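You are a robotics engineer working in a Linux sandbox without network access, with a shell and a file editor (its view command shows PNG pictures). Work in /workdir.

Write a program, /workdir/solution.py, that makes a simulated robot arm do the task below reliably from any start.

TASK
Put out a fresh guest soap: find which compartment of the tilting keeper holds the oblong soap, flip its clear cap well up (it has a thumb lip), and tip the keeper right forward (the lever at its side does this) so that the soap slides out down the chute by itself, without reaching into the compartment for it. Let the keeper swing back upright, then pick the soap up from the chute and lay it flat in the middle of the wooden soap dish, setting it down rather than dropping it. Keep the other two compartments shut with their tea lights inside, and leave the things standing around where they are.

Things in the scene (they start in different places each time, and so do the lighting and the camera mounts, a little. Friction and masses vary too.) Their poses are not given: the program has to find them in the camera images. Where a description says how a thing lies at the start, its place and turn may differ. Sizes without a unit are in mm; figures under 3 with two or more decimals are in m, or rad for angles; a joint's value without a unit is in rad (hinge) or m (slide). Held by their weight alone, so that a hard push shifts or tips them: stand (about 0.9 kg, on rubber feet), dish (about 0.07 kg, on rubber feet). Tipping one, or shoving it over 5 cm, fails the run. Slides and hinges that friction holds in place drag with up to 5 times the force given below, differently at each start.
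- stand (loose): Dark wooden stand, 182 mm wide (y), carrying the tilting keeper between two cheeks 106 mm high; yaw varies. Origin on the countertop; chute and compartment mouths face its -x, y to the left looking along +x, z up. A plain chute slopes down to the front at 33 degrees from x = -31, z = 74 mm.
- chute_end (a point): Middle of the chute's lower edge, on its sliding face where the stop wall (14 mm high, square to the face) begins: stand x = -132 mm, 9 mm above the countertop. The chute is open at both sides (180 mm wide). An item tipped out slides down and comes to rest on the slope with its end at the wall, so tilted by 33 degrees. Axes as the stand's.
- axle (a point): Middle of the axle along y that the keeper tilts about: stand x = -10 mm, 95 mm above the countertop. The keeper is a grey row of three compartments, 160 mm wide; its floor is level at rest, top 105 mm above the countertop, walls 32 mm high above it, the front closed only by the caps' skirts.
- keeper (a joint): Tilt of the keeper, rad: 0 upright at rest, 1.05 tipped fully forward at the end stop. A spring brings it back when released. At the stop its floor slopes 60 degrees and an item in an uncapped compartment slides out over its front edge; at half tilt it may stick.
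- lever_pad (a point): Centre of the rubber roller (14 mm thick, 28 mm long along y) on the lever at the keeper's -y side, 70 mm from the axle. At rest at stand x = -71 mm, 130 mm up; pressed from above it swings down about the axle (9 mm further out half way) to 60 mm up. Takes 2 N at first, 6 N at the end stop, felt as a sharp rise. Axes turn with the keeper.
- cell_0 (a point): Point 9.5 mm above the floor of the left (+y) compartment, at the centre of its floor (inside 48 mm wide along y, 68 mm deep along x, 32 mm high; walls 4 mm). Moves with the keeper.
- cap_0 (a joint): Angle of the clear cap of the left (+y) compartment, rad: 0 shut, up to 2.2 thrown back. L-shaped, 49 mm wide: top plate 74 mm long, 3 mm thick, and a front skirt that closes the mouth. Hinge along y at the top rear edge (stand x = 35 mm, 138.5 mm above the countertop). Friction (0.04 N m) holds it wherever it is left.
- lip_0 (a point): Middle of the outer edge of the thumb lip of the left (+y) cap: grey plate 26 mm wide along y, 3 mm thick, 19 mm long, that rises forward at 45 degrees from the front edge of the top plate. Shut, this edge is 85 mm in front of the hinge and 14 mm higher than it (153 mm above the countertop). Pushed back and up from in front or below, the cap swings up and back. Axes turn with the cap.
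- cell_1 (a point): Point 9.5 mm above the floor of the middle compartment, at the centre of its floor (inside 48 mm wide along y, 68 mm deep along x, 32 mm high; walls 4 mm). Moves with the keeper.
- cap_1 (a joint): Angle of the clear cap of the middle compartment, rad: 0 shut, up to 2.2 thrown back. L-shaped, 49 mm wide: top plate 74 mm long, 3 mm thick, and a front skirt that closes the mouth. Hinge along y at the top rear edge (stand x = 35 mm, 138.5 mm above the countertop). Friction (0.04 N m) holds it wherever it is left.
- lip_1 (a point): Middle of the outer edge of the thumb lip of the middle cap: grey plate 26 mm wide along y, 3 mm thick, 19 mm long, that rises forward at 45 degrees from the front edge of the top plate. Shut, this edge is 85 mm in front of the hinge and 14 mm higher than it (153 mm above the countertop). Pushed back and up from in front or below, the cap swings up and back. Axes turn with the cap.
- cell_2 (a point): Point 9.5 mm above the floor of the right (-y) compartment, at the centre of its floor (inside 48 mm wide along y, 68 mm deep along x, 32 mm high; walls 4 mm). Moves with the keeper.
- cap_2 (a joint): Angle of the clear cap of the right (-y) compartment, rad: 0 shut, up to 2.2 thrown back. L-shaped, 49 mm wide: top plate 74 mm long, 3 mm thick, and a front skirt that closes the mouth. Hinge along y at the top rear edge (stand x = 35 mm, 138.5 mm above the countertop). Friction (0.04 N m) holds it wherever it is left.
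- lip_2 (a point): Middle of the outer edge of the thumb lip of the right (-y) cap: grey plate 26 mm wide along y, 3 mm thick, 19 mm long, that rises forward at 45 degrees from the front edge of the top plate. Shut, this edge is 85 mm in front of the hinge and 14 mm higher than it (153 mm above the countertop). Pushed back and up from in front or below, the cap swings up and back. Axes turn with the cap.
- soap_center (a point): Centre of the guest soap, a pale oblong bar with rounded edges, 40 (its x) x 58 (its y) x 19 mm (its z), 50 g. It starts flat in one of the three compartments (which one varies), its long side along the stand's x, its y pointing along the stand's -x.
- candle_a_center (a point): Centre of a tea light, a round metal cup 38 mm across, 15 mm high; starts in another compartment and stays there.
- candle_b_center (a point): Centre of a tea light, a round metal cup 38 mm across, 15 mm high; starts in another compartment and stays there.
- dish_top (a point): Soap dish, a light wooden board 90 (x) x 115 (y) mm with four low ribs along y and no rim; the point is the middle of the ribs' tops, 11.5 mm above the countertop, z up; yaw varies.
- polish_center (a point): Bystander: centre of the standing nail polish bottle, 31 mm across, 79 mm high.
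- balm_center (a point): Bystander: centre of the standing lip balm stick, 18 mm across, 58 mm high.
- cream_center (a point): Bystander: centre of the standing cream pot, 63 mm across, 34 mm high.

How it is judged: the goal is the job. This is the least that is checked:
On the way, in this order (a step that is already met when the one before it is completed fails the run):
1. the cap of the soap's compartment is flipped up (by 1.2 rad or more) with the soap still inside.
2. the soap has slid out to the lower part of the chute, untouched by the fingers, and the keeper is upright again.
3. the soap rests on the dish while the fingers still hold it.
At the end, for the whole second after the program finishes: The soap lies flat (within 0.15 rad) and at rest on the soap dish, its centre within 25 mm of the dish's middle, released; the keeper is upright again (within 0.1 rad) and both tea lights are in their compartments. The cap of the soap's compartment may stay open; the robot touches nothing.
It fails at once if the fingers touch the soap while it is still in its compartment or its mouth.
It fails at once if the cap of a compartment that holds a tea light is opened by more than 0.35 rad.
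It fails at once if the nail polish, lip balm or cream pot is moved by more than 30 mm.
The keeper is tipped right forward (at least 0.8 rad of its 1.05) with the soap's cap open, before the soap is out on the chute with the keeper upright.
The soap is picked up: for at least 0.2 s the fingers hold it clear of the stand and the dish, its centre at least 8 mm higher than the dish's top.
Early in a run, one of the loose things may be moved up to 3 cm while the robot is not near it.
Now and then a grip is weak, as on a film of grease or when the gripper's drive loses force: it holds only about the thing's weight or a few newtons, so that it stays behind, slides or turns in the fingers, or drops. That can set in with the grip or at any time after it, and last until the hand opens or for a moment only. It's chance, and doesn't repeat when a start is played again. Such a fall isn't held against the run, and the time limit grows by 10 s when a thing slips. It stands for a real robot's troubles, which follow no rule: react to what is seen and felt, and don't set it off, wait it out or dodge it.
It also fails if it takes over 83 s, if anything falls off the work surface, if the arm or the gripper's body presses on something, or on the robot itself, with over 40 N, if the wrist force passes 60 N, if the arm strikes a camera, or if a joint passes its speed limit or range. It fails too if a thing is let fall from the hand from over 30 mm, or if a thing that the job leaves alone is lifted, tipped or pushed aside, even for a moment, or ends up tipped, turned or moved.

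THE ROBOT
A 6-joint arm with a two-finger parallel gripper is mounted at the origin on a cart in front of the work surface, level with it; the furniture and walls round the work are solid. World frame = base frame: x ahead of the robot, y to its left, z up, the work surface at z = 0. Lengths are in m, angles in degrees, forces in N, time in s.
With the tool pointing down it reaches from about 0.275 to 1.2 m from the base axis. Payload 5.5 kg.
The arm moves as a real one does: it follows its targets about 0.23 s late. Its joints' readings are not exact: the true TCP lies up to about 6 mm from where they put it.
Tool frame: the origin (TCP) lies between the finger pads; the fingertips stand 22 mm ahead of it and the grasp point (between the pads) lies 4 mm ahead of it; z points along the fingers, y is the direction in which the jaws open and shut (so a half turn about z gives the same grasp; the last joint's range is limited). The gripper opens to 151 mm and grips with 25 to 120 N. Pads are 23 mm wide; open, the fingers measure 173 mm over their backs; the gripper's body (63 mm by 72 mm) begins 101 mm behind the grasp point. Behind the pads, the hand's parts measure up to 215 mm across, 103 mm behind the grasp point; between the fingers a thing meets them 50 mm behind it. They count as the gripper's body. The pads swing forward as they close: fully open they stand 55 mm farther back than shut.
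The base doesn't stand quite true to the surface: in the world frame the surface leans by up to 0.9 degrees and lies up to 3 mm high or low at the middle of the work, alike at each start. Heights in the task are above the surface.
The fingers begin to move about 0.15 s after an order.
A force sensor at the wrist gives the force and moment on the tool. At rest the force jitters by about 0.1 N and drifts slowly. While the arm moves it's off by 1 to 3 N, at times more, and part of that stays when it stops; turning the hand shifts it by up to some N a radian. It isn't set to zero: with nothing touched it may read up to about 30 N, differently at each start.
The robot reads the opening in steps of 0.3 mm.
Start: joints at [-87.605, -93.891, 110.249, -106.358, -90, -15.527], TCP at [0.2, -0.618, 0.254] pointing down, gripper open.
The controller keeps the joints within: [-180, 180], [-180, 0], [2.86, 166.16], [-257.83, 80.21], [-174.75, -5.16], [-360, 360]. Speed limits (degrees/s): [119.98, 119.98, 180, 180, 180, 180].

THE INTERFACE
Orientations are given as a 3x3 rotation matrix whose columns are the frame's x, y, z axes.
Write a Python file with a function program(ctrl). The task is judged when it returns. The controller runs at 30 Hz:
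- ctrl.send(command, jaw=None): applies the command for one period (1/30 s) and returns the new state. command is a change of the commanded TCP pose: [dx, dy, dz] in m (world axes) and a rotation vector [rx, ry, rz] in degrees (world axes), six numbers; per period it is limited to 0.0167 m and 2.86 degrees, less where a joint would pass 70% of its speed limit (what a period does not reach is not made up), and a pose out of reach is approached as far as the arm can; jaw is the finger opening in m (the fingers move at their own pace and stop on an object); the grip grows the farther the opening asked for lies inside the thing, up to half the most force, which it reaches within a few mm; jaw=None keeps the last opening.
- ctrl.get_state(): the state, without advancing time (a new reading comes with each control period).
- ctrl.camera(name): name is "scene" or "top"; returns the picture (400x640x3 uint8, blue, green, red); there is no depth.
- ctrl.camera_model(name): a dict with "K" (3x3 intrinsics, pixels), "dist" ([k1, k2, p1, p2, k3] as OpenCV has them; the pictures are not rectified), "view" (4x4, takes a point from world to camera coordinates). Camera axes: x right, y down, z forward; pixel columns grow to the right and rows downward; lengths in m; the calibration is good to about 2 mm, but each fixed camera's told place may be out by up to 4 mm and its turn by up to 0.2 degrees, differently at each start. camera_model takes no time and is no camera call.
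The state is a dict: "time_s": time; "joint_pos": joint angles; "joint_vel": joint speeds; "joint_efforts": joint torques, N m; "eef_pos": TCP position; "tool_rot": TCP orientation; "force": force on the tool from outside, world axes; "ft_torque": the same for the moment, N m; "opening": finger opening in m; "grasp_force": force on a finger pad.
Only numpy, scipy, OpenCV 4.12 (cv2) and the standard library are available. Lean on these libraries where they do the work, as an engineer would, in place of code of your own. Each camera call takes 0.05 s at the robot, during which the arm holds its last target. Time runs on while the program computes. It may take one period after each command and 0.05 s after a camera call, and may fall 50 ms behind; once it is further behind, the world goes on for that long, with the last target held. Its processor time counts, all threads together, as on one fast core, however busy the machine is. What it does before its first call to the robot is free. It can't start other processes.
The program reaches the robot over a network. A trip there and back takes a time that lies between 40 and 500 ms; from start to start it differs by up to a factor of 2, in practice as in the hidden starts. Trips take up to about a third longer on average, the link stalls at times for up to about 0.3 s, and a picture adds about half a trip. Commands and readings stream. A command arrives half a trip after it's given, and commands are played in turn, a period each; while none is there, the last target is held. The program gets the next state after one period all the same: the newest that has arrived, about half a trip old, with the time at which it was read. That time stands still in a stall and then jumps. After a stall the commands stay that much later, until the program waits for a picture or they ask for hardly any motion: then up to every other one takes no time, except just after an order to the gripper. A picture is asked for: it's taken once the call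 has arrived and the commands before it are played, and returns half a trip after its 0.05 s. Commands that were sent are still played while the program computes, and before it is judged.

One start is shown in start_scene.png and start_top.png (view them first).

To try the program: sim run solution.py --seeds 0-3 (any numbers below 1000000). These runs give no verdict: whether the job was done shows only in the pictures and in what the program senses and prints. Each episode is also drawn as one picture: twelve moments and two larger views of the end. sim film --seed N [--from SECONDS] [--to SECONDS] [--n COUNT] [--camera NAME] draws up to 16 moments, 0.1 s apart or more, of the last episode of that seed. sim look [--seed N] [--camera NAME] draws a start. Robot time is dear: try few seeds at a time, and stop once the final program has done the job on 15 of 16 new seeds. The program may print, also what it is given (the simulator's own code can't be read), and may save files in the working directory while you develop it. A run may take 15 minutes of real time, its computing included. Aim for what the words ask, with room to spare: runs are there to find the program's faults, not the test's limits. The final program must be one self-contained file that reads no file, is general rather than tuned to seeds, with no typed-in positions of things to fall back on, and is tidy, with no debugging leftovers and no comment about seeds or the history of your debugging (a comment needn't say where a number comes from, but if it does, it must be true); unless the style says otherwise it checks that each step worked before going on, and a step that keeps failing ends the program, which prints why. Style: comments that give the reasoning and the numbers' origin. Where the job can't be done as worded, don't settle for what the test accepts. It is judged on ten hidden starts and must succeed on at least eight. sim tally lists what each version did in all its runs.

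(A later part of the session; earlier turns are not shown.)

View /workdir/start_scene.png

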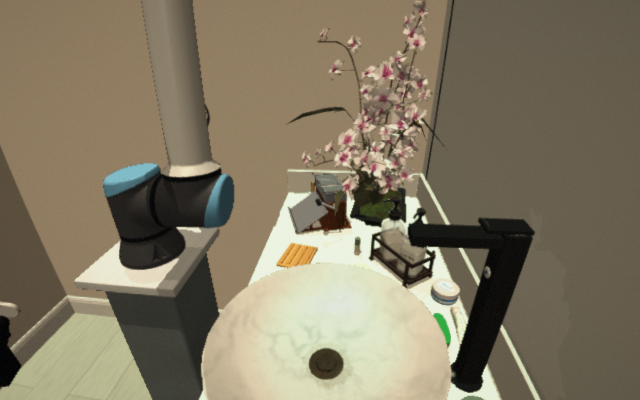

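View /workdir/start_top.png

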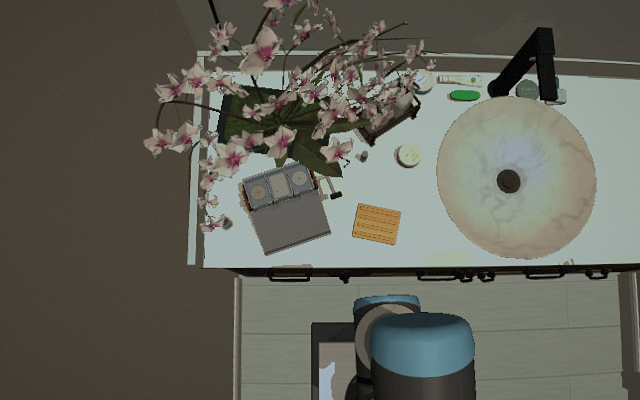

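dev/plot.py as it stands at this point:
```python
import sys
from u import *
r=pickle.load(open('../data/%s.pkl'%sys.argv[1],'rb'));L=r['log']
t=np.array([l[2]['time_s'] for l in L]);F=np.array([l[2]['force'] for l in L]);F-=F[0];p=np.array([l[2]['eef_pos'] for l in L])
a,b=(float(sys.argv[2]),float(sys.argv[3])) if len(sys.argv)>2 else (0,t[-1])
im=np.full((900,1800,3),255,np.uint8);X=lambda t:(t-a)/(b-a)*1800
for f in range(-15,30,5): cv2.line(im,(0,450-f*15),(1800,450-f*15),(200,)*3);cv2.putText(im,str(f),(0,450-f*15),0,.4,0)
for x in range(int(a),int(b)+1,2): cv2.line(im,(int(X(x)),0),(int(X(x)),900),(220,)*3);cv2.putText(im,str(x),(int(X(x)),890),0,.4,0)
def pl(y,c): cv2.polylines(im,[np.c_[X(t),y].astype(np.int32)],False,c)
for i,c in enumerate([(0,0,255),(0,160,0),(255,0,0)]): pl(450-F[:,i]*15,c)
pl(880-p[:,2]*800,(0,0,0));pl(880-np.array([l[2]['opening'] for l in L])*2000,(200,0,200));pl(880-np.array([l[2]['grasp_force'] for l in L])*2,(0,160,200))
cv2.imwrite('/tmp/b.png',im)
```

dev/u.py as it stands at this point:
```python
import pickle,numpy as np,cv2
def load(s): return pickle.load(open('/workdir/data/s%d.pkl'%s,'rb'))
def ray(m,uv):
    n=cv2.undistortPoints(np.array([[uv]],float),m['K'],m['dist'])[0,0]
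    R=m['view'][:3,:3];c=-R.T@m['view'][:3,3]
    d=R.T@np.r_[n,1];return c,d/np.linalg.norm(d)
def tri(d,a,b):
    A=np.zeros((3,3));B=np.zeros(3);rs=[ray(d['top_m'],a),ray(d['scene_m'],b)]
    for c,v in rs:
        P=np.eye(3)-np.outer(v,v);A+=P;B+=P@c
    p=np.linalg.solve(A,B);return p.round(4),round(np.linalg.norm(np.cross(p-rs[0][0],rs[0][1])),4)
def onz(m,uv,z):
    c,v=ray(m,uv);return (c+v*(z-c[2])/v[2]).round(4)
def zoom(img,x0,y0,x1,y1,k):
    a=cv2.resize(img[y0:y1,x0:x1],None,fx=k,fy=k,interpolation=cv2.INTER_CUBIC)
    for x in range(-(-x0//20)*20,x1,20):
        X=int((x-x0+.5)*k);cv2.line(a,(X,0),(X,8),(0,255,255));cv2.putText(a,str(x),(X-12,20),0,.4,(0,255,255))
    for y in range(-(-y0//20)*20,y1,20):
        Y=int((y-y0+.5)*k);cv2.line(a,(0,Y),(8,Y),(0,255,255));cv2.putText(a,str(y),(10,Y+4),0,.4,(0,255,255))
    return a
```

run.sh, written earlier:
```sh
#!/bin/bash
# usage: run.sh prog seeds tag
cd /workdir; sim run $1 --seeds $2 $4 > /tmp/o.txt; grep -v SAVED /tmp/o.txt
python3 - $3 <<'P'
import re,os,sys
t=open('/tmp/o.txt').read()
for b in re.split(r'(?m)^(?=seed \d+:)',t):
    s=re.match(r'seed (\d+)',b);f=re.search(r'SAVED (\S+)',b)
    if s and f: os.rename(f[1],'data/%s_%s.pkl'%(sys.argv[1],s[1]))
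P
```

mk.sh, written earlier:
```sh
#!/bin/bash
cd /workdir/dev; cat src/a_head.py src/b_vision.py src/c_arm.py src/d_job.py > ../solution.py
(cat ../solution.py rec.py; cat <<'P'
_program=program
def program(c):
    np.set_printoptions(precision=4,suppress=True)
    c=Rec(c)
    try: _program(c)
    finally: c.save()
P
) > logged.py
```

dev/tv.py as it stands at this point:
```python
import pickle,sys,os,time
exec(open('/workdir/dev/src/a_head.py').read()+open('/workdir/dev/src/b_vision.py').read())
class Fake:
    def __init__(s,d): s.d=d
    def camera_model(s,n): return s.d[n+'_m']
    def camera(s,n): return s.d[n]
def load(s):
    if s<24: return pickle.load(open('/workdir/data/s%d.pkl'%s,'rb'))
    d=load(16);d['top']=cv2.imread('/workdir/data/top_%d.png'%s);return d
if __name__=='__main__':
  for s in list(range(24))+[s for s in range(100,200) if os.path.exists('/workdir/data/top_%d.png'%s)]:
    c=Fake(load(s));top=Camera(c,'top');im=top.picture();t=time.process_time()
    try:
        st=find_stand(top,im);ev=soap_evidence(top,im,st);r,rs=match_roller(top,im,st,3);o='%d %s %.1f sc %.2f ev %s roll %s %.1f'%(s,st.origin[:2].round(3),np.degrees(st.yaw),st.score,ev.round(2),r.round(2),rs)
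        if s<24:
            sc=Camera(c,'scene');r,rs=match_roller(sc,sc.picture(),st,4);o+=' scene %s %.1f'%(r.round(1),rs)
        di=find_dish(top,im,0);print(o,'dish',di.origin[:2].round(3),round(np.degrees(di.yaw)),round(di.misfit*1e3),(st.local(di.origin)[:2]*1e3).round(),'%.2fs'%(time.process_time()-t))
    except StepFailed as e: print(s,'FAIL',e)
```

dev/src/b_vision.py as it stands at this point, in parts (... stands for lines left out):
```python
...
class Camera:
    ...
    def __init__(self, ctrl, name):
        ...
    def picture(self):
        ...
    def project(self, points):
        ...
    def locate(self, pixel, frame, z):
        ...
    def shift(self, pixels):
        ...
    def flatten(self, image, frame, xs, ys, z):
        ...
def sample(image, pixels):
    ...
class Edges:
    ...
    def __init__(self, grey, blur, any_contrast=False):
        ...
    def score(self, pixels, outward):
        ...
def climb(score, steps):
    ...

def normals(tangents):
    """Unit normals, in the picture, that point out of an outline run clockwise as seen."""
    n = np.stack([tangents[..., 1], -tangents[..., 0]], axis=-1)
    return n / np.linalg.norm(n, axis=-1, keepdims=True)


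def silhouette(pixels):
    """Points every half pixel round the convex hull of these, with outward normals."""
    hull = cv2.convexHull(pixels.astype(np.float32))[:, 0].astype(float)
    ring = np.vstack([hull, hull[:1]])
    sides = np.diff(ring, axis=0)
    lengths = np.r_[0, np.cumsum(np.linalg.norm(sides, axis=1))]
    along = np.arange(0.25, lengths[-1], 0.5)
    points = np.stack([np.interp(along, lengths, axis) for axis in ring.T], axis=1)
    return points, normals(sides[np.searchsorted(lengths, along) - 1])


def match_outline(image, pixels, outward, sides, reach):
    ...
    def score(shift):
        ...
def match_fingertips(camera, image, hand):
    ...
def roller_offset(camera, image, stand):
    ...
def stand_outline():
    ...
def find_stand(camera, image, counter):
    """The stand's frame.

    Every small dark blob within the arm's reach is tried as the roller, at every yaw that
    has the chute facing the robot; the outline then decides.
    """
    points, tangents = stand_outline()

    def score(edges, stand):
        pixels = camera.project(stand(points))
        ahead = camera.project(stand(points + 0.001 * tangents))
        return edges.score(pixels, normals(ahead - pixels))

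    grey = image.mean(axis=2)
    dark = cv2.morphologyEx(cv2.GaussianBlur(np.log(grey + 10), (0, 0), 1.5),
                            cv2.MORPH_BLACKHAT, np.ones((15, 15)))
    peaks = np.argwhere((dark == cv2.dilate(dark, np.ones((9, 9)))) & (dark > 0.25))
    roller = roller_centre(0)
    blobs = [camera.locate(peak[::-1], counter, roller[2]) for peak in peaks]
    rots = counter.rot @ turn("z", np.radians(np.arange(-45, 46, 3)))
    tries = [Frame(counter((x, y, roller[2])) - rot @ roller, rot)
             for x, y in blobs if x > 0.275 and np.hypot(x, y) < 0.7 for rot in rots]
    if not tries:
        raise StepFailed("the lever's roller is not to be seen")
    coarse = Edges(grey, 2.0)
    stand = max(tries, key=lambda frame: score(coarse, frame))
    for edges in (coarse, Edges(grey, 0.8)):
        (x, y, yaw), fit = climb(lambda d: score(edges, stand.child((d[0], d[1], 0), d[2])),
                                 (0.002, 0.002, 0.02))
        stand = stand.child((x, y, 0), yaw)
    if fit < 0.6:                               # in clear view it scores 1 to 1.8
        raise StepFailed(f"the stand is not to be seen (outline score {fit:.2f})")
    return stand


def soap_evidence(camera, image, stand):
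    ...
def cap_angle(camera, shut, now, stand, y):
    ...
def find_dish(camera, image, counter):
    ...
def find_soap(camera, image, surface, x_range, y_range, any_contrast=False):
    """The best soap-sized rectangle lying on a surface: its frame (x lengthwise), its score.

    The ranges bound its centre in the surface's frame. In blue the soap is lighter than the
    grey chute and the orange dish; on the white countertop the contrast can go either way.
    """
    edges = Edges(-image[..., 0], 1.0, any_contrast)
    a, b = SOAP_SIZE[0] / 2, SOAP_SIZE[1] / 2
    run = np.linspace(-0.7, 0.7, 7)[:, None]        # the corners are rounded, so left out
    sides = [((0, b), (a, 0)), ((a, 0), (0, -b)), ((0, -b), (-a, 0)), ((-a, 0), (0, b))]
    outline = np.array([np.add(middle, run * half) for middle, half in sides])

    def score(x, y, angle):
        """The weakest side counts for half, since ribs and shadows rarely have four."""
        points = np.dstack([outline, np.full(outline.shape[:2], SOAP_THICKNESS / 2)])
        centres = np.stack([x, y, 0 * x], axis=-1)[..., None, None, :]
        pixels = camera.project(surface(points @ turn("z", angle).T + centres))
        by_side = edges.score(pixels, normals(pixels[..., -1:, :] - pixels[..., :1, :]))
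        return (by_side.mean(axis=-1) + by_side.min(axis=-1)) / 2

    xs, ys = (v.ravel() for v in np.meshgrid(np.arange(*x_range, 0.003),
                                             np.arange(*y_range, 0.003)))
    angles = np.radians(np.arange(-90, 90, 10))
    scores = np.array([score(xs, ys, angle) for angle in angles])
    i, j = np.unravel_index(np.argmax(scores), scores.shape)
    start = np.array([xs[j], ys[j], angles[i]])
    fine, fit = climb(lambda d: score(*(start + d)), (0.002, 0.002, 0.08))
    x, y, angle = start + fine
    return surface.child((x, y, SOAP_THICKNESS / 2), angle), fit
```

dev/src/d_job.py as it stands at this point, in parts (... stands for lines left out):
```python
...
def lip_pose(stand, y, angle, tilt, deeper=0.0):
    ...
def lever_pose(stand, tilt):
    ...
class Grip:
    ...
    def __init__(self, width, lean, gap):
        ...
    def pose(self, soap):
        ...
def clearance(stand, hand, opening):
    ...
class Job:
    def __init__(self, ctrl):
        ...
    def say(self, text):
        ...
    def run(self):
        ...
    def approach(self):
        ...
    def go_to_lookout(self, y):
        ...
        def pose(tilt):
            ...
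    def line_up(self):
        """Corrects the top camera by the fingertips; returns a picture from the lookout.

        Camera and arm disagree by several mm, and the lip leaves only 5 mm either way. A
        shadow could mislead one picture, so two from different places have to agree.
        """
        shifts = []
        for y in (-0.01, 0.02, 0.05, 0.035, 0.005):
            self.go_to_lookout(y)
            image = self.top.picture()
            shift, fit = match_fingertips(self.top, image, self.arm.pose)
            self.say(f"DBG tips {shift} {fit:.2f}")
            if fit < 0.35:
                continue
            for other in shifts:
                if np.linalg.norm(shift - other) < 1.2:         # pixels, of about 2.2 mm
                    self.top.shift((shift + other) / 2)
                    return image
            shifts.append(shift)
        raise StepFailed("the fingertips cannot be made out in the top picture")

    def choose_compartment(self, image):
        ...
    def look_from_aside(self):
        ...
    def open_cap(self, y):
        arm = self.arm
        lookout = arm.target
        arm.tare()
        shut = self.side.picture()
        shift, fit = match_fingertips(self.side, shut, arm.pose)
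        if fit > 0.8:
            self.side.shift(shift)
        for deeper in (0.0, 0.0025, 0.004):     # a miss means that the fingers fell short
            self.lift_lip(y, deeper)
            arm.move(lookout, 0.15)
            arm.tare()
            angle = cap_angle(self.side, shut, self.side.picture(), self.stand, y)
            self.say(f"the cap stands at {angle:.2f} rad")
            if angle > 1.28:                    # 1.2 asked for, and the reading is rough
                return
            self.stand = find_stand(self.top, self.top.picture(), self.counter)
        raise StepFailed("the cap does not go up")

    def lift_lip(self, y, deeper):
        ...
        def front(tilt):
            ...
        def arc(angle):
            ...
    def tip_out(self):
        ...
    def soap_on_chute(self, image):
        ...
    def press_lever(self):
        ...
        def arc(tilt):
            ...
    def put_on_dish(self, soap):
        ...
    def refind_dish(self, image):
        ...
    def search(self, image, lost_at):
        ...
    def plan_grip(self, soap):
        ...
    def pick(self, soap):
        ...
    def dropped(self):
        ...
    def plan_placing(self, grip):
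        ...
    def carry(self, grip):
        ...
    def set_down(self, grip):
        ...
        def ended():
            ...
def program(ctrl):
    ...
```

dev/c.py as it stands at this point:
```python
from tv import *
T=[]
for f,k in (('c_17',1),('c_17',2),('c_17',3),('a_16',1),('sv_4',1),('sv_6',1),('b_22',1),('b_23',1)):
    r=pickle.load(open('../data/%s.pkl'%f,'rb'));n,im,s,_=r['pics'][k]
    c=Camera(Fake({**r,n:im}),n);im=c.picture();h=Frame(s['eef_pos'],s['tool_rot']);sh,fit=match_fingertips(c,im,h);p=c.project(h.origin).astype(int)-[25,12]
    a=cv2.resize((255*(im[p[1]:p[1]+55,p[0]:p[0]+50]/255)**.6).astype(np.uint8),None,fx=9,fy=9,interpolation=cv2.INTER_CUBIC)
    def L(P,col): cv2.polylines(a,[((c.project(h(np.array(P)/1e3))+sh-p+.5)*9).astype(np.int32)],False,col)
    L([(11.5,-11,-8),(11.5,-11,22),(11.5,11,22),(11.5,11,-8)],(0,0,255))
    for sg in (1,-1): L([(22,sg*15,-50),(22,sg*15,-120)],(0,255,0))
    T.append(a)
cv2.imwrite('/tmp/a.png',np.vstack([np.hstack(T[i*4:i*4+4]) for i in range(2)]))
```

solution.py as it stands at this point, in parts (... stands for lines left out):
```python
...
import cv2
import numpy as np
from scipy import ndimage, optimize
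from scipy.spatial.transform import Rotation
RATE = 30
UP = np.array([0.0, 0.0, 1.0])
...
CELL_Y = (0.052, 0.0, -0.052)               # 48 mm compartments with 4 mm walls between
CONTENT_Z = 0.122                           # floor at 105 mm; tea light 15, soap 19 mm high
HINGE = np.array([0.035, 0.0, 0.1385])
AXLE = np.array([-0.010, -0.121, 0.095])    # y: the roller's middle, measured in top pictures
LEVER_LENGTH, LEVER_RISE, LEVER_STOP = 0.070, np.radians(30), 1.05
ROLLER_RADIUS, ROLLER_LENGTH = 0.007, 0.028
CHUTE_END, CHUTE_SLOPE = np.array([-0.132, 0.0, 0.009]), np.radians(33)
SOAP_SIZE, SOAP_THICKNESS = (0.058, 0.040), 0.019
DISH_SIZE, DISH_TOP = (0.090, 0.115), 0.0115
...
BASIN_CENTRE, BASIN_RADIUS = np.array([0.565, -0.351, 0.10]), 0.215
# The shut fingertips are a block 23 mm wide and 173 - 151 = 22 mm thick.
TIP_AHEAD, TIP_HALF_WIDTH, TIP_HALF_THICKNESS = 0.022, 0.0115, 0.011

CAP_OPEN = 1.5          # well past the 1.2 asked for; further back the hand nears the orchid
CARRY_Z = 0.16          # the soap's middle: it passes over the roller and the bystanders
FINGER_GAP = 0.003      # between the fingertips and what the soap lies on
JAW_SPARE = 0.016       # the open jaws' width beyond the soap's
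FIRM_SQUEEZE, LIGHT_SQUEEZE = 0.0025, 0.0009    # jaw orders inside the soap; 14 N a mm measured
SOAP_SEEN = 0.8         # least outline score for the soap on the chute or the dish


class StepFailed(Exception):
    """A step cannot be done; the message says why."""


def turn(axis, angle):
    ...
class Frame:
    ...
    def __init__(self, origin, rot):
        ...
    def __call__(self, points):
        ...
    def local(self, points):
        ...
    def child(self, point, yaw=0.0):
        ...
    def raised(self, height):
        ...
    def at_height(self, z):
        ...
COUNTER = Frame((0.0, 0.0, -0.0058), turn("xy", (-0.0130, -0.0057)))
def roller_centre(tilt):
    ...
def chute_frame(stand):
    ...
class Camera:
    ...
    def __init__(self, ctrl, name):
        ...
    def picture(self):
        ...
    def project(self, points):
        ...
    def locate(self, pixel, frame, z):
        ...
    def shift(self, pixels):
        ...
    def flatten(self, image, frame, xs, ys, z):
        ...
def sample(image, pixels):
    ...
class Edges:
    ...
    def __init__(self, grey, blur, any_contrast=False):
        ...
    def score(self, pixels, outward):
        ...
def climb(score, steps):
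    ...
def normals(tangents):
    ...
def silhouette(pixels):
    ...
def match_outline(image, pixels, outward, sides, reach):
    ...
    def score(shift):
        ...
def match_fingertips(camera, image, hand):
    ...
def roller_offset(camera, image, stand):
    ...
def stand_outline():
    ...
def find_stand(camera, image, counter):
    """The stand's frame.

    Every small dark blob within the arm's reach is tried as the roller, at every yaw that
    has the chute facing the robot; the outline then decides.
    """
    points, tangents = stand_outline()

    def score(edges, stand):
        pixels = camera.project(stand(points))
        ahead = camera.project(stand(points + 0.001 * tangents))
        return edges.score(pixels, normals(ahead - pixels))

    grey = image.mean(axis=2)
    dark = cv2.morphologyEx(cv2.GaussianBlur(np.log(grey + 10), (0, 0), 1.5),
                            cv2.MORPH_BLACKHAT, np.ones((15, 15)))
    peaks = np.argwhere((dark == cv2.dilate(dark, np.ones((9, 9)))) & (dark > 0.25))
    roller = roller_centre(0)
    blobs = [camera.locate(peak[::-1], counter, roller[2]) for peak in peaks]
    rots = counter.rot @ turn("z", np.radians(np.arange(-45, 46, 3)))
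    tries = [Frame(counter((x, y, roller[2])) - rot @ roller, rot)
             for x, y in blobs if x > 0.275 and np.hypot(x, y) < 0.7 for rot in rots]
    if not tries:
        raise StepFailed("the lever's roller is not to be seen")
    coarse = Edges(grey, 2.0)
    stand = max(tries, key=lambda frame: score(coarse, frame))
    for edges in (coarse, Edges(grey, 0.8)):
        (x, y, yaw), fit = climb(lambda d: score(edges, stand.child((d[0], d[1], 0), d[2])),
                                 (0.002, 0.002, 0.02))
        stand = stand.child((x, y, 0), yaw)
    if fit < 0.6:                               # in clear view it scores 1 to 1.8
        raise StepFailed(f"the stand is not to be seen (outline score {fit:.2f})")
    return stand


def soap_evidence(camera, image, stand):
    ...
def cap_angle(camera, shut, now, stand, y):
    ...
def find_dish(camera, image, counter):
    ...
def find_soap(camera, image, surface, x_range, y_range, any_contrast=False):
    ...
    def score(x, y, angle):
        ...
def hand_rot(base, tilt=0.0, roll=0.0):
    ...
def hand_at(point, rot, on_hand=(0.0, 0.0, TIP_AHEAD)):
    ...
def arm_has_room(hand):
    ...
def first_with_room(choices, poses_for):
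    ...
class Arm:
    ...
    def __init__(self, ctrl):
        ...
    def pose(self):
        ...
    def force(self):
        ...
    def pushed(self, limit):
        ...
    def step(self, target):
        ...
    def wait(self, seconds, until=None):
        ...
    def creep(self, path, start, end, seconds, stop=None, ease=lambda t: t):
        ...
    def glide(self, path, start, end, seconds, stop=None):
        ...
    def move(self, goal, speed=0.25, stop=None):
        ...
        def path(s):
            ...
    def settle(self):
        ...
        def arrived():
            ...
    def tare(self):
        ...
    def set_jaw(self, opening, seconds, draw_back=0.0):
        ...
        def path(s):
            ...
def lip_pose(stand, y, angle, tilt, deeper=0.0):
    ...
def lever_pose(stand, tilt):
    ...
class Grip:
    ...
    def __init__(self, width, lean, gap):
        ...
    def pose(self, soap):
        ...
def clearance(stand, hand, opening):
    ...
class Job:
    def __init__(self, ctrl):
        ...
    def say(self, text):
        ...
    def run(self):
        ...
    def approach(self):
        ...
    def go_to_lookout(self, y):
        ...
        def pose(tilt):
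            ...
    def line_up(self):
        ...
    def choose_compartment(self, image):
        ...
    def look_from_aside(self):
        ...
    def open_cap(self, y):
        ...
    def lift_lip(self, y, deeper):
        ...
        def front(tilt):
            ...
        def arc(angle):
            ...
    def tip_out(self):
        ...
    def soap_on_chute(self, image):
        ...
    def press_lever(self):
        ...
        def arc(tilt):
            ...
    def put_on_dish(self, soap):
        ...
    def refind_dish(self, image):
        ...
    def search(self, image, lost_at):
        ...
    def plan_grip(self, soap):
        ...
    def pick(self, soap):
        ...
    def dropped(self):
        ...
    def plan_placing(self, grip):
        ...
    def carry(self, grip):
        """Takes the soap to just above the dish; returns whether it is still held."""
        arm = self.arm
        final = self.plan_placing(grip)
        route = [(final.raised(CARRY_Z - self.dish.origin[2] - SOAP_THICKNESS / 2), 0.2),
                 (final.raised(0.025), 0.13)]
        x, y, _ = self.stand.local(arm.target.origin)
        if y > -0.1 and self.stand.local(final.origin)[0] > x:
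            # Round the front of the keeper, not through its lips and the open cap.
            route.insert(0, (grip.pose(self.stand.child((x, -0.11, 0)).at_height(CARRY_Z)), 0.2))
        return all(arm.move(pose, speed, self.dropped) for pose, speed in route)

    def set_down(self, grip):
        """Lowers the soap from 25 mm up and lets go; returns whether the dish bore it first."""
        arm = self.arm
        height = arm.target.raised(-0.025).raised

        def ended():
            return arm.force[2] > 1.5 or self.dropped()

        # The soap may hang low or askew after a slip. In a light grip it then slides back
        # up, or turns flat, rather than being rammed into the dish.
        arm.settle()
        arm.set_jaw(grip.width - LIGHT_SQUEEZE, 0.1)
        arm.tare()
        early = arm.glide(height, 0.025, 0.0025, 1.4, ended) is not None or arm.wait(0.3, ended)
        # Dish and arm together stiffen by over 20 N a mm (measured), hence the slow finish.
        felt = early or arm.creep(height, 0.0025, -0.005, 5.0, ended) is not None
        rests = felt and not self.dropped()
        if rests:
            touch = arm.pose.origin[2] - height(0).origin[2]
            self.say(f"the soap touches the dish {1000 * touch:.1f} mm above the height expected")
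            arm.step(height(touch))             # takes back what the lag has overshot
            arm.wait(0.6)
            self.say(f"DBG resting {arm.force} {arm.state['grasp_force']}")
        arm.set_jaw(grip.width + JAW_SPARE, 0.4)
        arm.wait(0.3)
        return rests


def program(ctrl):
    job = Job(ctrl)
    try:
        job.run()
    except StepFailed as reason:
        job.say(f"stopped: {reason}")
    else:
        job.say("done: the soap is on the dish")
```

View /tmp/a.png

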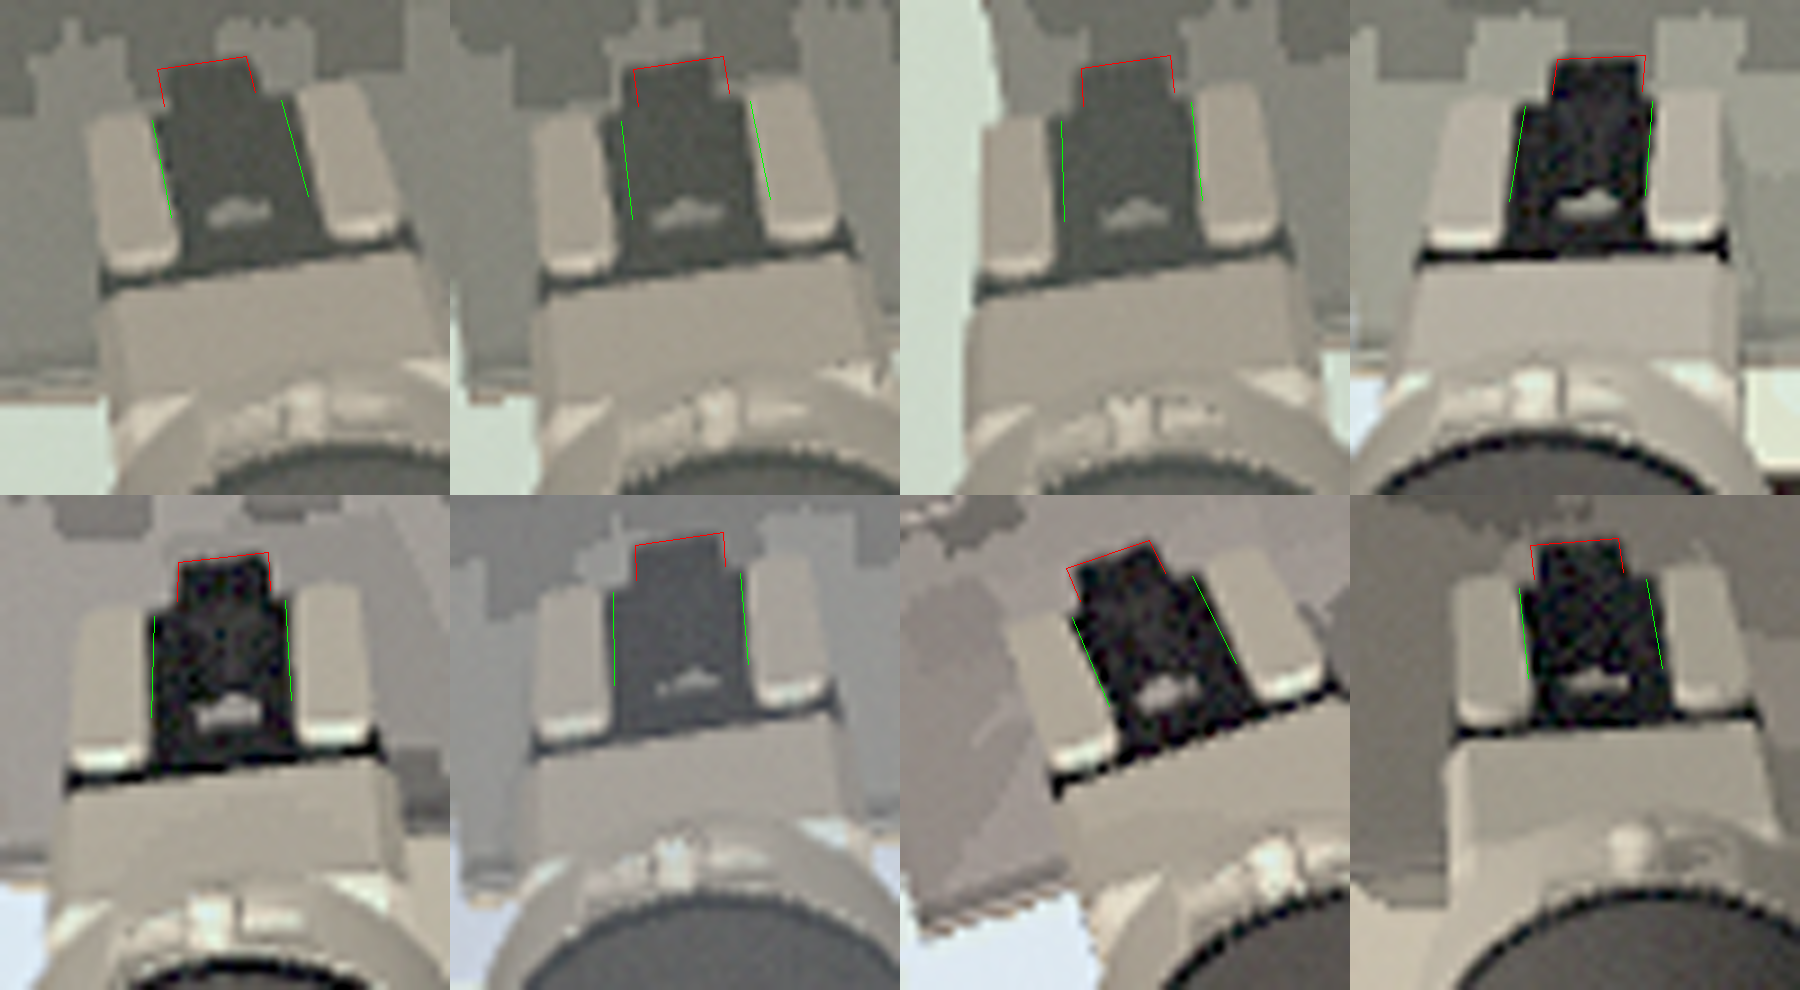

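```bash
cd /workdir/dev; cat > ed.py <<'E'
def sub(f,a,b):
    t=open(f).read();assert t.count(a)==1,(f,a,t.count(a));open(f,'w').write(t.replace(a,b))
def between(f,a,b,new):
    t=open(f).read();i=t.index(a);j=t.index(b,i);open(f,'w').write(t[:i]+new+t[j:])
V,A,J,H='src/b_vision.py','src/c_arm.py','src/d_job.py','src/a_head.py'
E
python3 - <<'E'
from ed import *
between(V,'def silhouette','    grey = image.mean(axis=2)\n    dark','''class Outline:
    """Straight edges of a thing: (start, end, number of points), in mm in its own frame.

    Seen from above, each has its darker side on the right.
    """

    def __init__(self, *edges):
        self.points = np.vstack([np.linspace(a, b, n) for a, b, n in edges]) / 1000
        self.steps = np.vstack([np.tile(np.subtract(b, a), (n, 1)) for a, b, n in edges]) / 1e5

    def seen(self, camera, frame):
        """The points' pixels, and the normals there from dark to light."""
        pixels = camera.project(frame(self.points))
        return pixels, normals(camera.project(frame(self.points + self.steps)) - pixels)


# What the sheet does not give of these was measured in top pictures.
ROLLER_EDGES = (((-63.6, -108, 130), (-63.6, -134, 130), 16),
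                ((-77.6, -134, 130), (-77.6, -108, 130), 16),
                ((-66, -135, 130), (-76, -135, 130), 6),
                ((-76, -107, 130), (-66, -107, 130), 6))
STAND_OUTLINE = Outline(((-135, 90, 12), (-45, 90, 65), 24),        # the chute's sides
                        ((-45, -90, 65), (-135, -90, 12), 24),
                        ((-142, -88, 19), (-142, 88, 19), 30),      # its stop wall
                        ((38, 78, 138), (38, -78, 138), 30),        # the keeper's back
                        *ROLLER_EDGES)          # sampled densely, as the surest mark
# The shut hand's upper side. Black links between pale covers show on any background.
HAND_OUTLINE = Outline(((11.5, -9, 22), (11.5, 9, 22), 16),         # the fingertips' end
                       ((22, -16.5, -120), (22, -16.5, -50), 16),   # the covers' inner edges
                       ((22, 16.5, -50), (22, 16.5, -120), 16),
                       ((22, 30, -148), (22, -30, -148), 16))       # the pale body's front


def find_shift(camera, image, outline, frame, reach):
    """The shift, up to reach pixels, that best lays an outline on the picture; its score."""
    edges = Edges(image.mean(axis=2), 0.8)
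    pixels, outward = outline.seen(camera, frame)
    steps = np.arange(-reach, reach + 0.1, 0.5)
    shifts = np.stack(np.meshgrid(steps, steps), axis=-1).reshape(-1, 2)
    start = shifts[np.argmax(edges.score(pixels + shifts[:, None], outward))]
    fine, fit = climb(lambda d: edges.score(pixels + start + d, outward), (0.3, 0.3))
    return start + fine, fit


def roller_offset(camera, image, stand):
    """How far along the stand's x from its place at rest the roller is seen."""
    rest = roller_centre(0)
    shift, _ = find_shift(camera, image, Outline(*ROLLER_EDGES), stand, 7)
    return camera.locate(camera.project(stand(rest)) + shift, stand, rest[2])[0] - rest[0]


def find_stand(camera, image, counter):
    """The stand's frame.

    Every small dark blob within the arm's reach is tried as the roller, at every yaw that
    has the chute facing the robot; the outline then decides.
    """
    def score(edges, stand):
        return edges.score(*STAND_OUTLINE.seen(camera, stand))

''')
sub(J,'''            shift, fit = match_fingertips(self.top, image, self.arm.pose)
''','''            # The camera's 4 mm and 0.2 degrees come to 4 pixels; the arm's error adds to it.
            shift, fit = find_shift(self.top, image, HAND_OUTLINE, self.arm.pose, 6)
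''')
sub(J,'''        shift, fit = match_fingertips(self.side, shut, arm.pose)
        if fit > 0.8:
            self.side.shift(shift)
''','')
sub(J,'fit < 0.35','fit < 0.6')
sub(V,'''        points = np.dstack([outline, np.full(outline.shape[:2], SOAP_THICKNESS / 2)])
        centres = np.stack([x, y, 0 * x], axis=-1)[..., None, None, :]
        pixels = camera.project(surface(points @''','''        centres = np.stack([x, y, 0 * x], axis=-1)[..., None, None, :]
        pixels = camera.project(surface(outline @''')
between(V,"    a, b = SOAP_SIZE[0]","    def score(x, y",'''    # The outline seen is the top face's, where its rounding begins. Corners are left out.
    a, b, z = SOAP_SIZE[0] / 2, SOAP_SIZE[1] / 2, SOAP_THICKNESS - 0.004
    sides = [((0, b, z), (a, 0, 0)), ((a, 0, z), (0, -b, 0)),
             ((0, -b, z), (-a, 0, 0)), ((-a, 0, z), (0, b, 0))]
    outline = np.array([middle + np.outer(np.linspace(-0.7, 0.7, 7), half) for middle, half in sides])

''')
E
./mk.sh; cat > c.py <<'E'
from tv import *
for f,k in (('c_17',1),('c_17',2),('c_17',3),('a_16',1),('a_16',3),('e1_16',2),('e1_16',4),('sv_4',1),('sv_5',1),('sv_6',1),('b_22',1),('b_23',1)):
    r=pickle.load(open('../data/%s.pkl'%f,'rb'));n,im,s,_=r['pics'][k]
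    c=Camera(Fake({**r,n:im}),n);im=c.picture();h=Frame(s['eef_pos'],s['tool_rot']);sh,fit=find_shift(c,im,HAND_OUTLINE,h,6)
    p,o=HAND_OUTLINE.seen(c,h);E=Edges(im.mean(2),.8);t=np.arange(-2,2,.05);res=[]
    for i in range(4):
        q=slice(16*i,16*i+16);sc=E.score(p[q]+sh+t[:,None,None]*o[q],o[q]);res.append((round(float(t[sc.argmax()]),2),round(float(sc.max()),1)))
    print(f,sh.round(2),round(fit,2),res)
for f in ('b_22','b_23','c_17'):
    r=pickle.load(open('../data/%s.pkl'%f,'rb'));S=[p for p in r['pics'] if p[0]=='scene'];T=[p for p in r['pics'] if p[0]=='top']
    top=Camera(Fake({**r,'top':T[1][1]}),'top');im=top.picture();top.shift(find_shift(top,im,HAND_OUTLINE,Frame(T[1][2]['eef_pos'],T[1][2]['tool_rot']),6)[0]);st=find_stand(top,im,COUNTER)
    ims=[Camera(Fake({**r,'scene':p[1]}),'scene').picture() for p in S];sc=Camera(Fake(r),'scene');y=CELL_Y[np.argmax(soap_evidence(top,im,st))];print(cap_angle(sc,*ims,st,y))
    im=Camera(Fake({**r,'top':T[-2][1]}),'top').picture();ch=chute_frame(st);so,fit=find_soap(top,im,ch,(.018,.06),(-.085,.085));print(ch.local(so.origin),fit,roller_offset(top,im,st))
E
python3 c.py
```

```text
c_17 [-0.58  4.42] 1.2 [(1.95, 0.7), (0.0, 1.7), (0.0, 1.6), (0.15, 1.5)]
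c_17 [-0.62  4.39] 1.22 [(1.95, 1.0), (0.0, 1.6), (0.0, 1.6), (0.2, 1.5)]
c_17 [-0.77  4.6 ] 1.2 [(1.95, 0.5), (0.15, 1.6), (0.05, 1.7), (0.05, 1.5)]
a_16 [0.96 3.48] 1.55 [(1.95, 1.3), (-0.2, 2.0), (-0.1, 2.1), (0.15, 1.9)]
a_16 [1.04 2.94] 1.58 [(1.7, 1.1), (-0.05, 2.0), (-0.35, 2.1), (0.25, 1.9)]
e1_16 [1.   3.14] 1.62 [(1.65, 1.3), (-0.1, 2.0), (-0.05, 2.1), (0.75, 2.0)]
e1_16 [0.95 2.8 ] 1.67 [(1.8, 1.6), (-0.1, 2.0), (-0.05, 2.1), (0.45, 2.0)]
sv_4 [-0.39  4.38] 1.55 [(1.95, 1.6), (-0.15, 2.0), (-0.25, 2.0), (0.5, 1.9)]
sv_5 [-0.19  1.39] 1.44 [(0.75, 1.7), (-0.15, 1.9), (-0.35, 1.8), (1.85, 1.5)]
sv_6 [0.49 2.34] 1.25 [(1.95, 1.0), (0.0, 1.7), (-0.15, 1.7), (0.2, 1.5)]
b_22 [1.14 2.76] 1.49 [(1.95, 1.5), (-0.1, 2.0), (-0.2, 1.9), (0.35, 1.8)]
b_23 [0.86 1.87] 1.41 [(1.85, 1.1), (-0.15, 1.9), (-0.25, 1.9), (0.45, 1.7)]
1.4700000000000006
[0.03417468 0.04971802 0.0095    ] 1.5285702216405577 0.00027359395589482416
1.4850000000000005
[0.03414397 0.05647751 0.0095    ] 1.3731144886501454 0.0003189452097962925
1.4700000000000006
[3.41816694e-02 1.06166496e-05 9.50000000e-03] 1.2285988571414967 -2.6325453453684977e-06
```

```bash
cd /workdir/dev; python3 - <<'E'
from ed import *
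sub(V,'''    # The outline seen is the top face's, where its rounding begins. Corners are left out.
    a, b, z = SOAP_SIZE[0] / 2, SOAP_SIZE[1] / 2, SOAP_THICKNESS - 0.004
''','''    # The outline at half height, without the rounded corners.
    a, b, z = SOAP_SIZE[0] / 2, SOAP_SIZE[1] / 2, SOAP_THICKNESS / 2
''')
t=open(V).read().replace('16.5','16.2').replace('-148)','-162)');open(V,'w').write(t)
E
./mk.sh; python3 c.py
```

```text
c_17 [-1.13  2.02] 1.38 [(0.2, 0.8), (0.15, 1.6), (0.1, 1.6), (0.1, 1.5)]
c_17 [-1.02  2.01] 1.47 [(0.2, 1.2), (0.25, 1.6), (0.1, 1.6), (0.1, 1.5)]
c_17 [-0.88  2.04] 1.33 [(0.25, 0.7), (0.25, 1.6), (0.15, 1.6), (0.1, 1.5)]
a_16 [1.13 1.28] 1.81 [(0.1, 1.4), (-0.05, 2.0), (0.05, 2.0), (0.0, 1.9)]
a_16 [1.15 0.81] 1.76 [(-0.45, 1.1), (-0.15, 2.0), (0.05, 2.1), (-0.1, 1.9)]
e1_16 [1.06 1.32] 1.85 [(-0.15, 1.3), (-0.05, 2.0), (0.1, 2.1), (-0.1, 2.0)]
e1_16 [1.07 0.95] 1.93 [(0.0, 1.6), (0.05, 2.0), (0.05, 2.1), (-0.2, 2.0)]
sv_4 [-0.46  2.36] 1.82 [(0.1, 1.6), (-0.05, 1.9), (0.0, 2.0), (-0.05, 1.9)]
sv_5 [-0.37  1.06] 1.69 [(0.4, 1.7), (0.0, 1.9), (-0.1, 1.8), (0.1, 1.5)]
sv_6 [0.34 0.18] 1.45 [(0.2, 1.0), (0.0, 1.6), (0.05, 1.7), (0.05, 1.5)]
b_22 [0.32 0.82] 1.79 [(0.35, 1.6), (0.1, 1.9), (-0.05, 1.9), (0.1, 1.8)]
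b_23 [0.62 0.07] 1.62 [(0.05, 1.1), (0.1, 1.9), (0.0, 1.8), (0.0, 1.7)]
1.5000000000000004
[0.03126926 0.04978909 0.0095    ] 1.541965071119015 0.00027257614253646534
1.5450000000000006
[0.0316059  0.05655385 0.0095    ] 1.3790454987333047 0.00035331315265212104
1.5300000000000007
[ 0.03109643 -0.00016213  0.0095    ] 1.2358610051019072 -2.9433409297410784e-05
```

```bash
cd /workdir/dev; python3 - <<'E'
from ed import *
sub(J,'fit < 0.6:','fit < 0.9:                       # a true match scores 1.3 or more')
between(J,'    def set_down','def program','''    def set_down(self, grip):
        """Lowers the soap from HOVER and lets go; returns whether the dish bore it first."""
        arm = self.arm
        height = arm.target.raised(-HOVER).raised

        def bears(limit):
            return lambda: arm.force[2] > limit or self.dropped()

        # After a slip the soap may hang low or askew. In a light grip the dish pushes it
        # back up and flat, where a firm one would ram it down.
        arm.settle()
        arm.set_jaw(grip.width - LIGHT_SQUEEZE, 0.1)
        arm.tare()
        arm.glide(height, HOVER, 0.0025, 1.6, bears(30))
        # Dish and arm together stiffen by over 20 N a mm (measured), hence the slow finish.
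        felt = (arm.wait(0.3, bears(30)) or
                arm.creep(height, 0.0025, -0.005, 5.0, bears(1.5)) is not None)
        rests = felt and not self.dropped()
        if rests:
            touch = arm.pose.origin[2] - height(0).origin[2]
            self.say(f"the dish bears the soap {1000 * touch:+.1f} mm from the height expected")
            arm.step(height(touch))             # takes back what the lag has overshot
            arm.wait(0.6)
            self.say(f"DBG resting {arm.force} {arm.state['grasp_force']}")
        arm.set_jaw(grip.width + JAW_SPARE, 0.4)
        arm.wait(0.3)
        return rests


''')
sub(J,'(final.raised(0.025), 0.13)','(final.raised(HOVER), 0.13)')
sub(H,"FIRM_SQUEEZE, LIGHT_SQUEEZE = 0.0025, 0.0009    # jaw orders inside the soap; 14 N a mm measured\n","FIRM_SQUEEZE = 0.0025   # the jaws' order inside the soap's width: 33 N (measured)\nLIGHT_SQUEEZE = 0.0004  # about a third of that\nHOVER = 0.032           # above the dish; a soap that has slipped hangs less low than this\n")
E
./mk.sh
python3 - <<'E'
s=open('/workdir/dev/logged.py').read()
hi='''
_pick=Job.pick
def pick(self,soap):
    if not hasattr(self,'once'):
        self.once=1; soap=Frame(soap((0.012,0,0.006)),soap.rot)
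    return _pick(self,soap)
Job.pick=pick
'''
open('/workdir/dev/t_high.py','w').write(s+hi)
co='''
_carry=Job.carry
def carry(self,grip):
    if hasattr(self,'once'): return _carry(self,grip)
    self.once=1;a=self.arm
    p=self.counter.local(self.stand((-0.115,-0.135,0)));f=grip.pose(self.counter.child((p[0],p[1],SOAP_THICKNESS/2+0.012),-0.25))
    a.move(f.raised(0.14));a.move(f,0.12);a.settle();j=a.jaw;a.set_jaw(0.05,0.2);a.wait(.4);a.move(f.raised(0.14));a.jaw=j
    return False
Job.carry=carry
'''
open('/workdir/dev/t_counter.py','w').write(s+co)
E
./run.sh dev/t_high.py 8 th; ./run.sh dev/t_counter.py 7 tc;  ./run.sh dev/t_counter.py 11 tc
```

```text
seed 8: ran (43.4 s, 1.0 s of it while the program computed)
  peaks (forces smoothed over 0.04 s; joint_speed as a share of its limit): {'wrist_N': 14.41, 'joint_speed': 0.6}
  printed:
      4.4 s  DBG tips [-0.0026  0.8186] 1.75
      5.5 s  DBG tips [0.1556 0.8033] 1.77
      5.5 s  DBG stand [ 0.5227  0.2708 -0.0063] 20.4 dish [-0.1272 -0.2336  0.0115]
      5.5 s  soap evidence, left to right: [-0.91  1.   -0.96]
     13.3 s  the cap stands at 1.56 rad
     17.5 s  DBG lever dz 0.0003
     21.5 s  lever stop felt at 7.8 N DBG 1.0675000000000001
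     25.9 s  DBG roller 0.0001
     25.9 s  keeper upright: True; soap on the chute: score 1.41
     25.9 s  DBG stand [ 0.5219  0.2709 -0.0061] soap [ 0.0319 -0.0011  0.0095] [ 0.      0.     -5.5181]
     25.9 s  DBG lean 11 width 0.04
     32.2 s  gripped at 38.3 mm with 29 N
     33.3 s  DBG gaps [0.026 0.04  0.029 0.043 0.046 0.043 0.051 0.058 0.043 0.078 0.025]
     38.1 s  the dish bears the soap +3.3 mm from the height expected
     38.8 s  DBG resting [ 0.2268 -0.2801 -0.1953] 7.011084258556366
     41.7 s  DBG dish 1.47
     41.7 s  the soap lies 12 mm from the dish's middle
     41.7 s  done: the soap is on the dish
seed 8 drawn, picture: /workdir/pics/film_35_8.png
1 run
seed 7: ran (43.92 s, 1.84 s of it while the program computed)
  peaks (forces smoothed over 0.04 s; joint_speed as a share of its limit): {'wrist_N': 12.6, 'joint_speed': 0.64}
  printed:
      4.4 s  DBG tips [-0.4395  0.1515] 1.62
      5.6 s  DBG tips [-0.288   0.2006] 1.60
      5.6 s  DBG stand [ 0.5415  0.2812 -0.0064] 5.5 dish [-0.1326 -0.2988  0.0115]
      5.6 s  soap evidence, left to right: [-0.95 -0.98  1.04]
     13.6 s  the cap stands at 1.53 rad
     18.0 s  DBG lever dz 0.0001
     21.6 s  lever stop felt at 7.8 N DBG 1.0583333333333333
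     26.3 s  DBG roller 0.0003
     26.3 s  keeper upright: True; soap on the chute: score 1.31
     26.3 s  DBG stand [ 0.5404  0.282  -0.0063] soap [ 0.0311 -0.0491  0.0095] [-0.     0.     1.586]
     26.3 s  DBG lean 11 width 0.04
     32.6 s  gripped at 38.6 mm with 34 N
     39.1 s  the soap was not set down; looking for it
     41.2 s  DBG dish 0.19
     41.2 s  DBG chute 0.25
     41.2 s  DBG counter 0.99 [0.5241 0.163  0.0047]
     41.2 s  the soap lies 211 mm from the dish's middle
     41.2 s  stopped: the soap lies where the fingers cannot get at it
seed 7 drawn, picture: /workdir/pics/film_36_7.png
1 run
seed 11: ran (44.83 s, 1.46 s of it while the program computed)
  peaks (forces smoothed over 0.04 s; joint_speed as a share of its limit): {'wrist_N': 12.73, 'joint_speed': 0.62}
  printed:
      4.2 s  DBG tips [-0.24    2.8948] 1.88
      5.3 s  DBG tips [-0.1396  2.9621] 1.89
      5.3 s  DBG stand [ 0.5139  0.2476 -0.0061] 15.9 dish [-0.1384 -0.241   0.0115]
      5.3 s  soap evidence, left to right: [-0.96  0.86 -0.92]
     13.0 s  the cap stands at 1.50 rad
     17.4 s  DBG lever dz 0.0004
     21.3 s  lever stop felt at 7.8 N DBG 1.0641666666666667
     25.8 s  DBG roller 0.0000
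     25.8 s  keeper upright: True; soap on the chute: score 1.13
     25.8 s  DBG stand [ 0.5136  0.2477 -0.0057] soap [0.0312 0.0024 0.0095] [0.     0.     3.7697]
     25.8 s  DBG lean 13 width 0.04
     32.1 s  gripped at 38.3 mm with 34 N
     38.9 s  the soap was not set down; looking for it
     42.7 s  DBG dish 0.32
     42.7 s  DBG chute 0.14
     42.7 s  DBG counter 0.96 [0.5329 0.1316 0.0054]
     42.7 s  the soap lies 176 mm from the dish's middle
     42.7 s  stopped: the soap lies where the fingers cannot get at it
seed 11 drawn, picture: /workdir/pics/film_37_11.png
1 run
```

```bash
cd /workdir/dev; python3 plot.py th_8 30 42; python3 -c "
from u import *
T=[]
for f in ('tc_7','tc_11','th_8'):
  r=pickle.load(open('../data/%s.pkl'%f,'rb'));T.append(zoom(r['pics'][-1][1],250,140,420,290,4))
cv2.imwrite('/tmp/a.png',np.hstack(T))"
```

View /tmp/a.png

View /tmp/b.png

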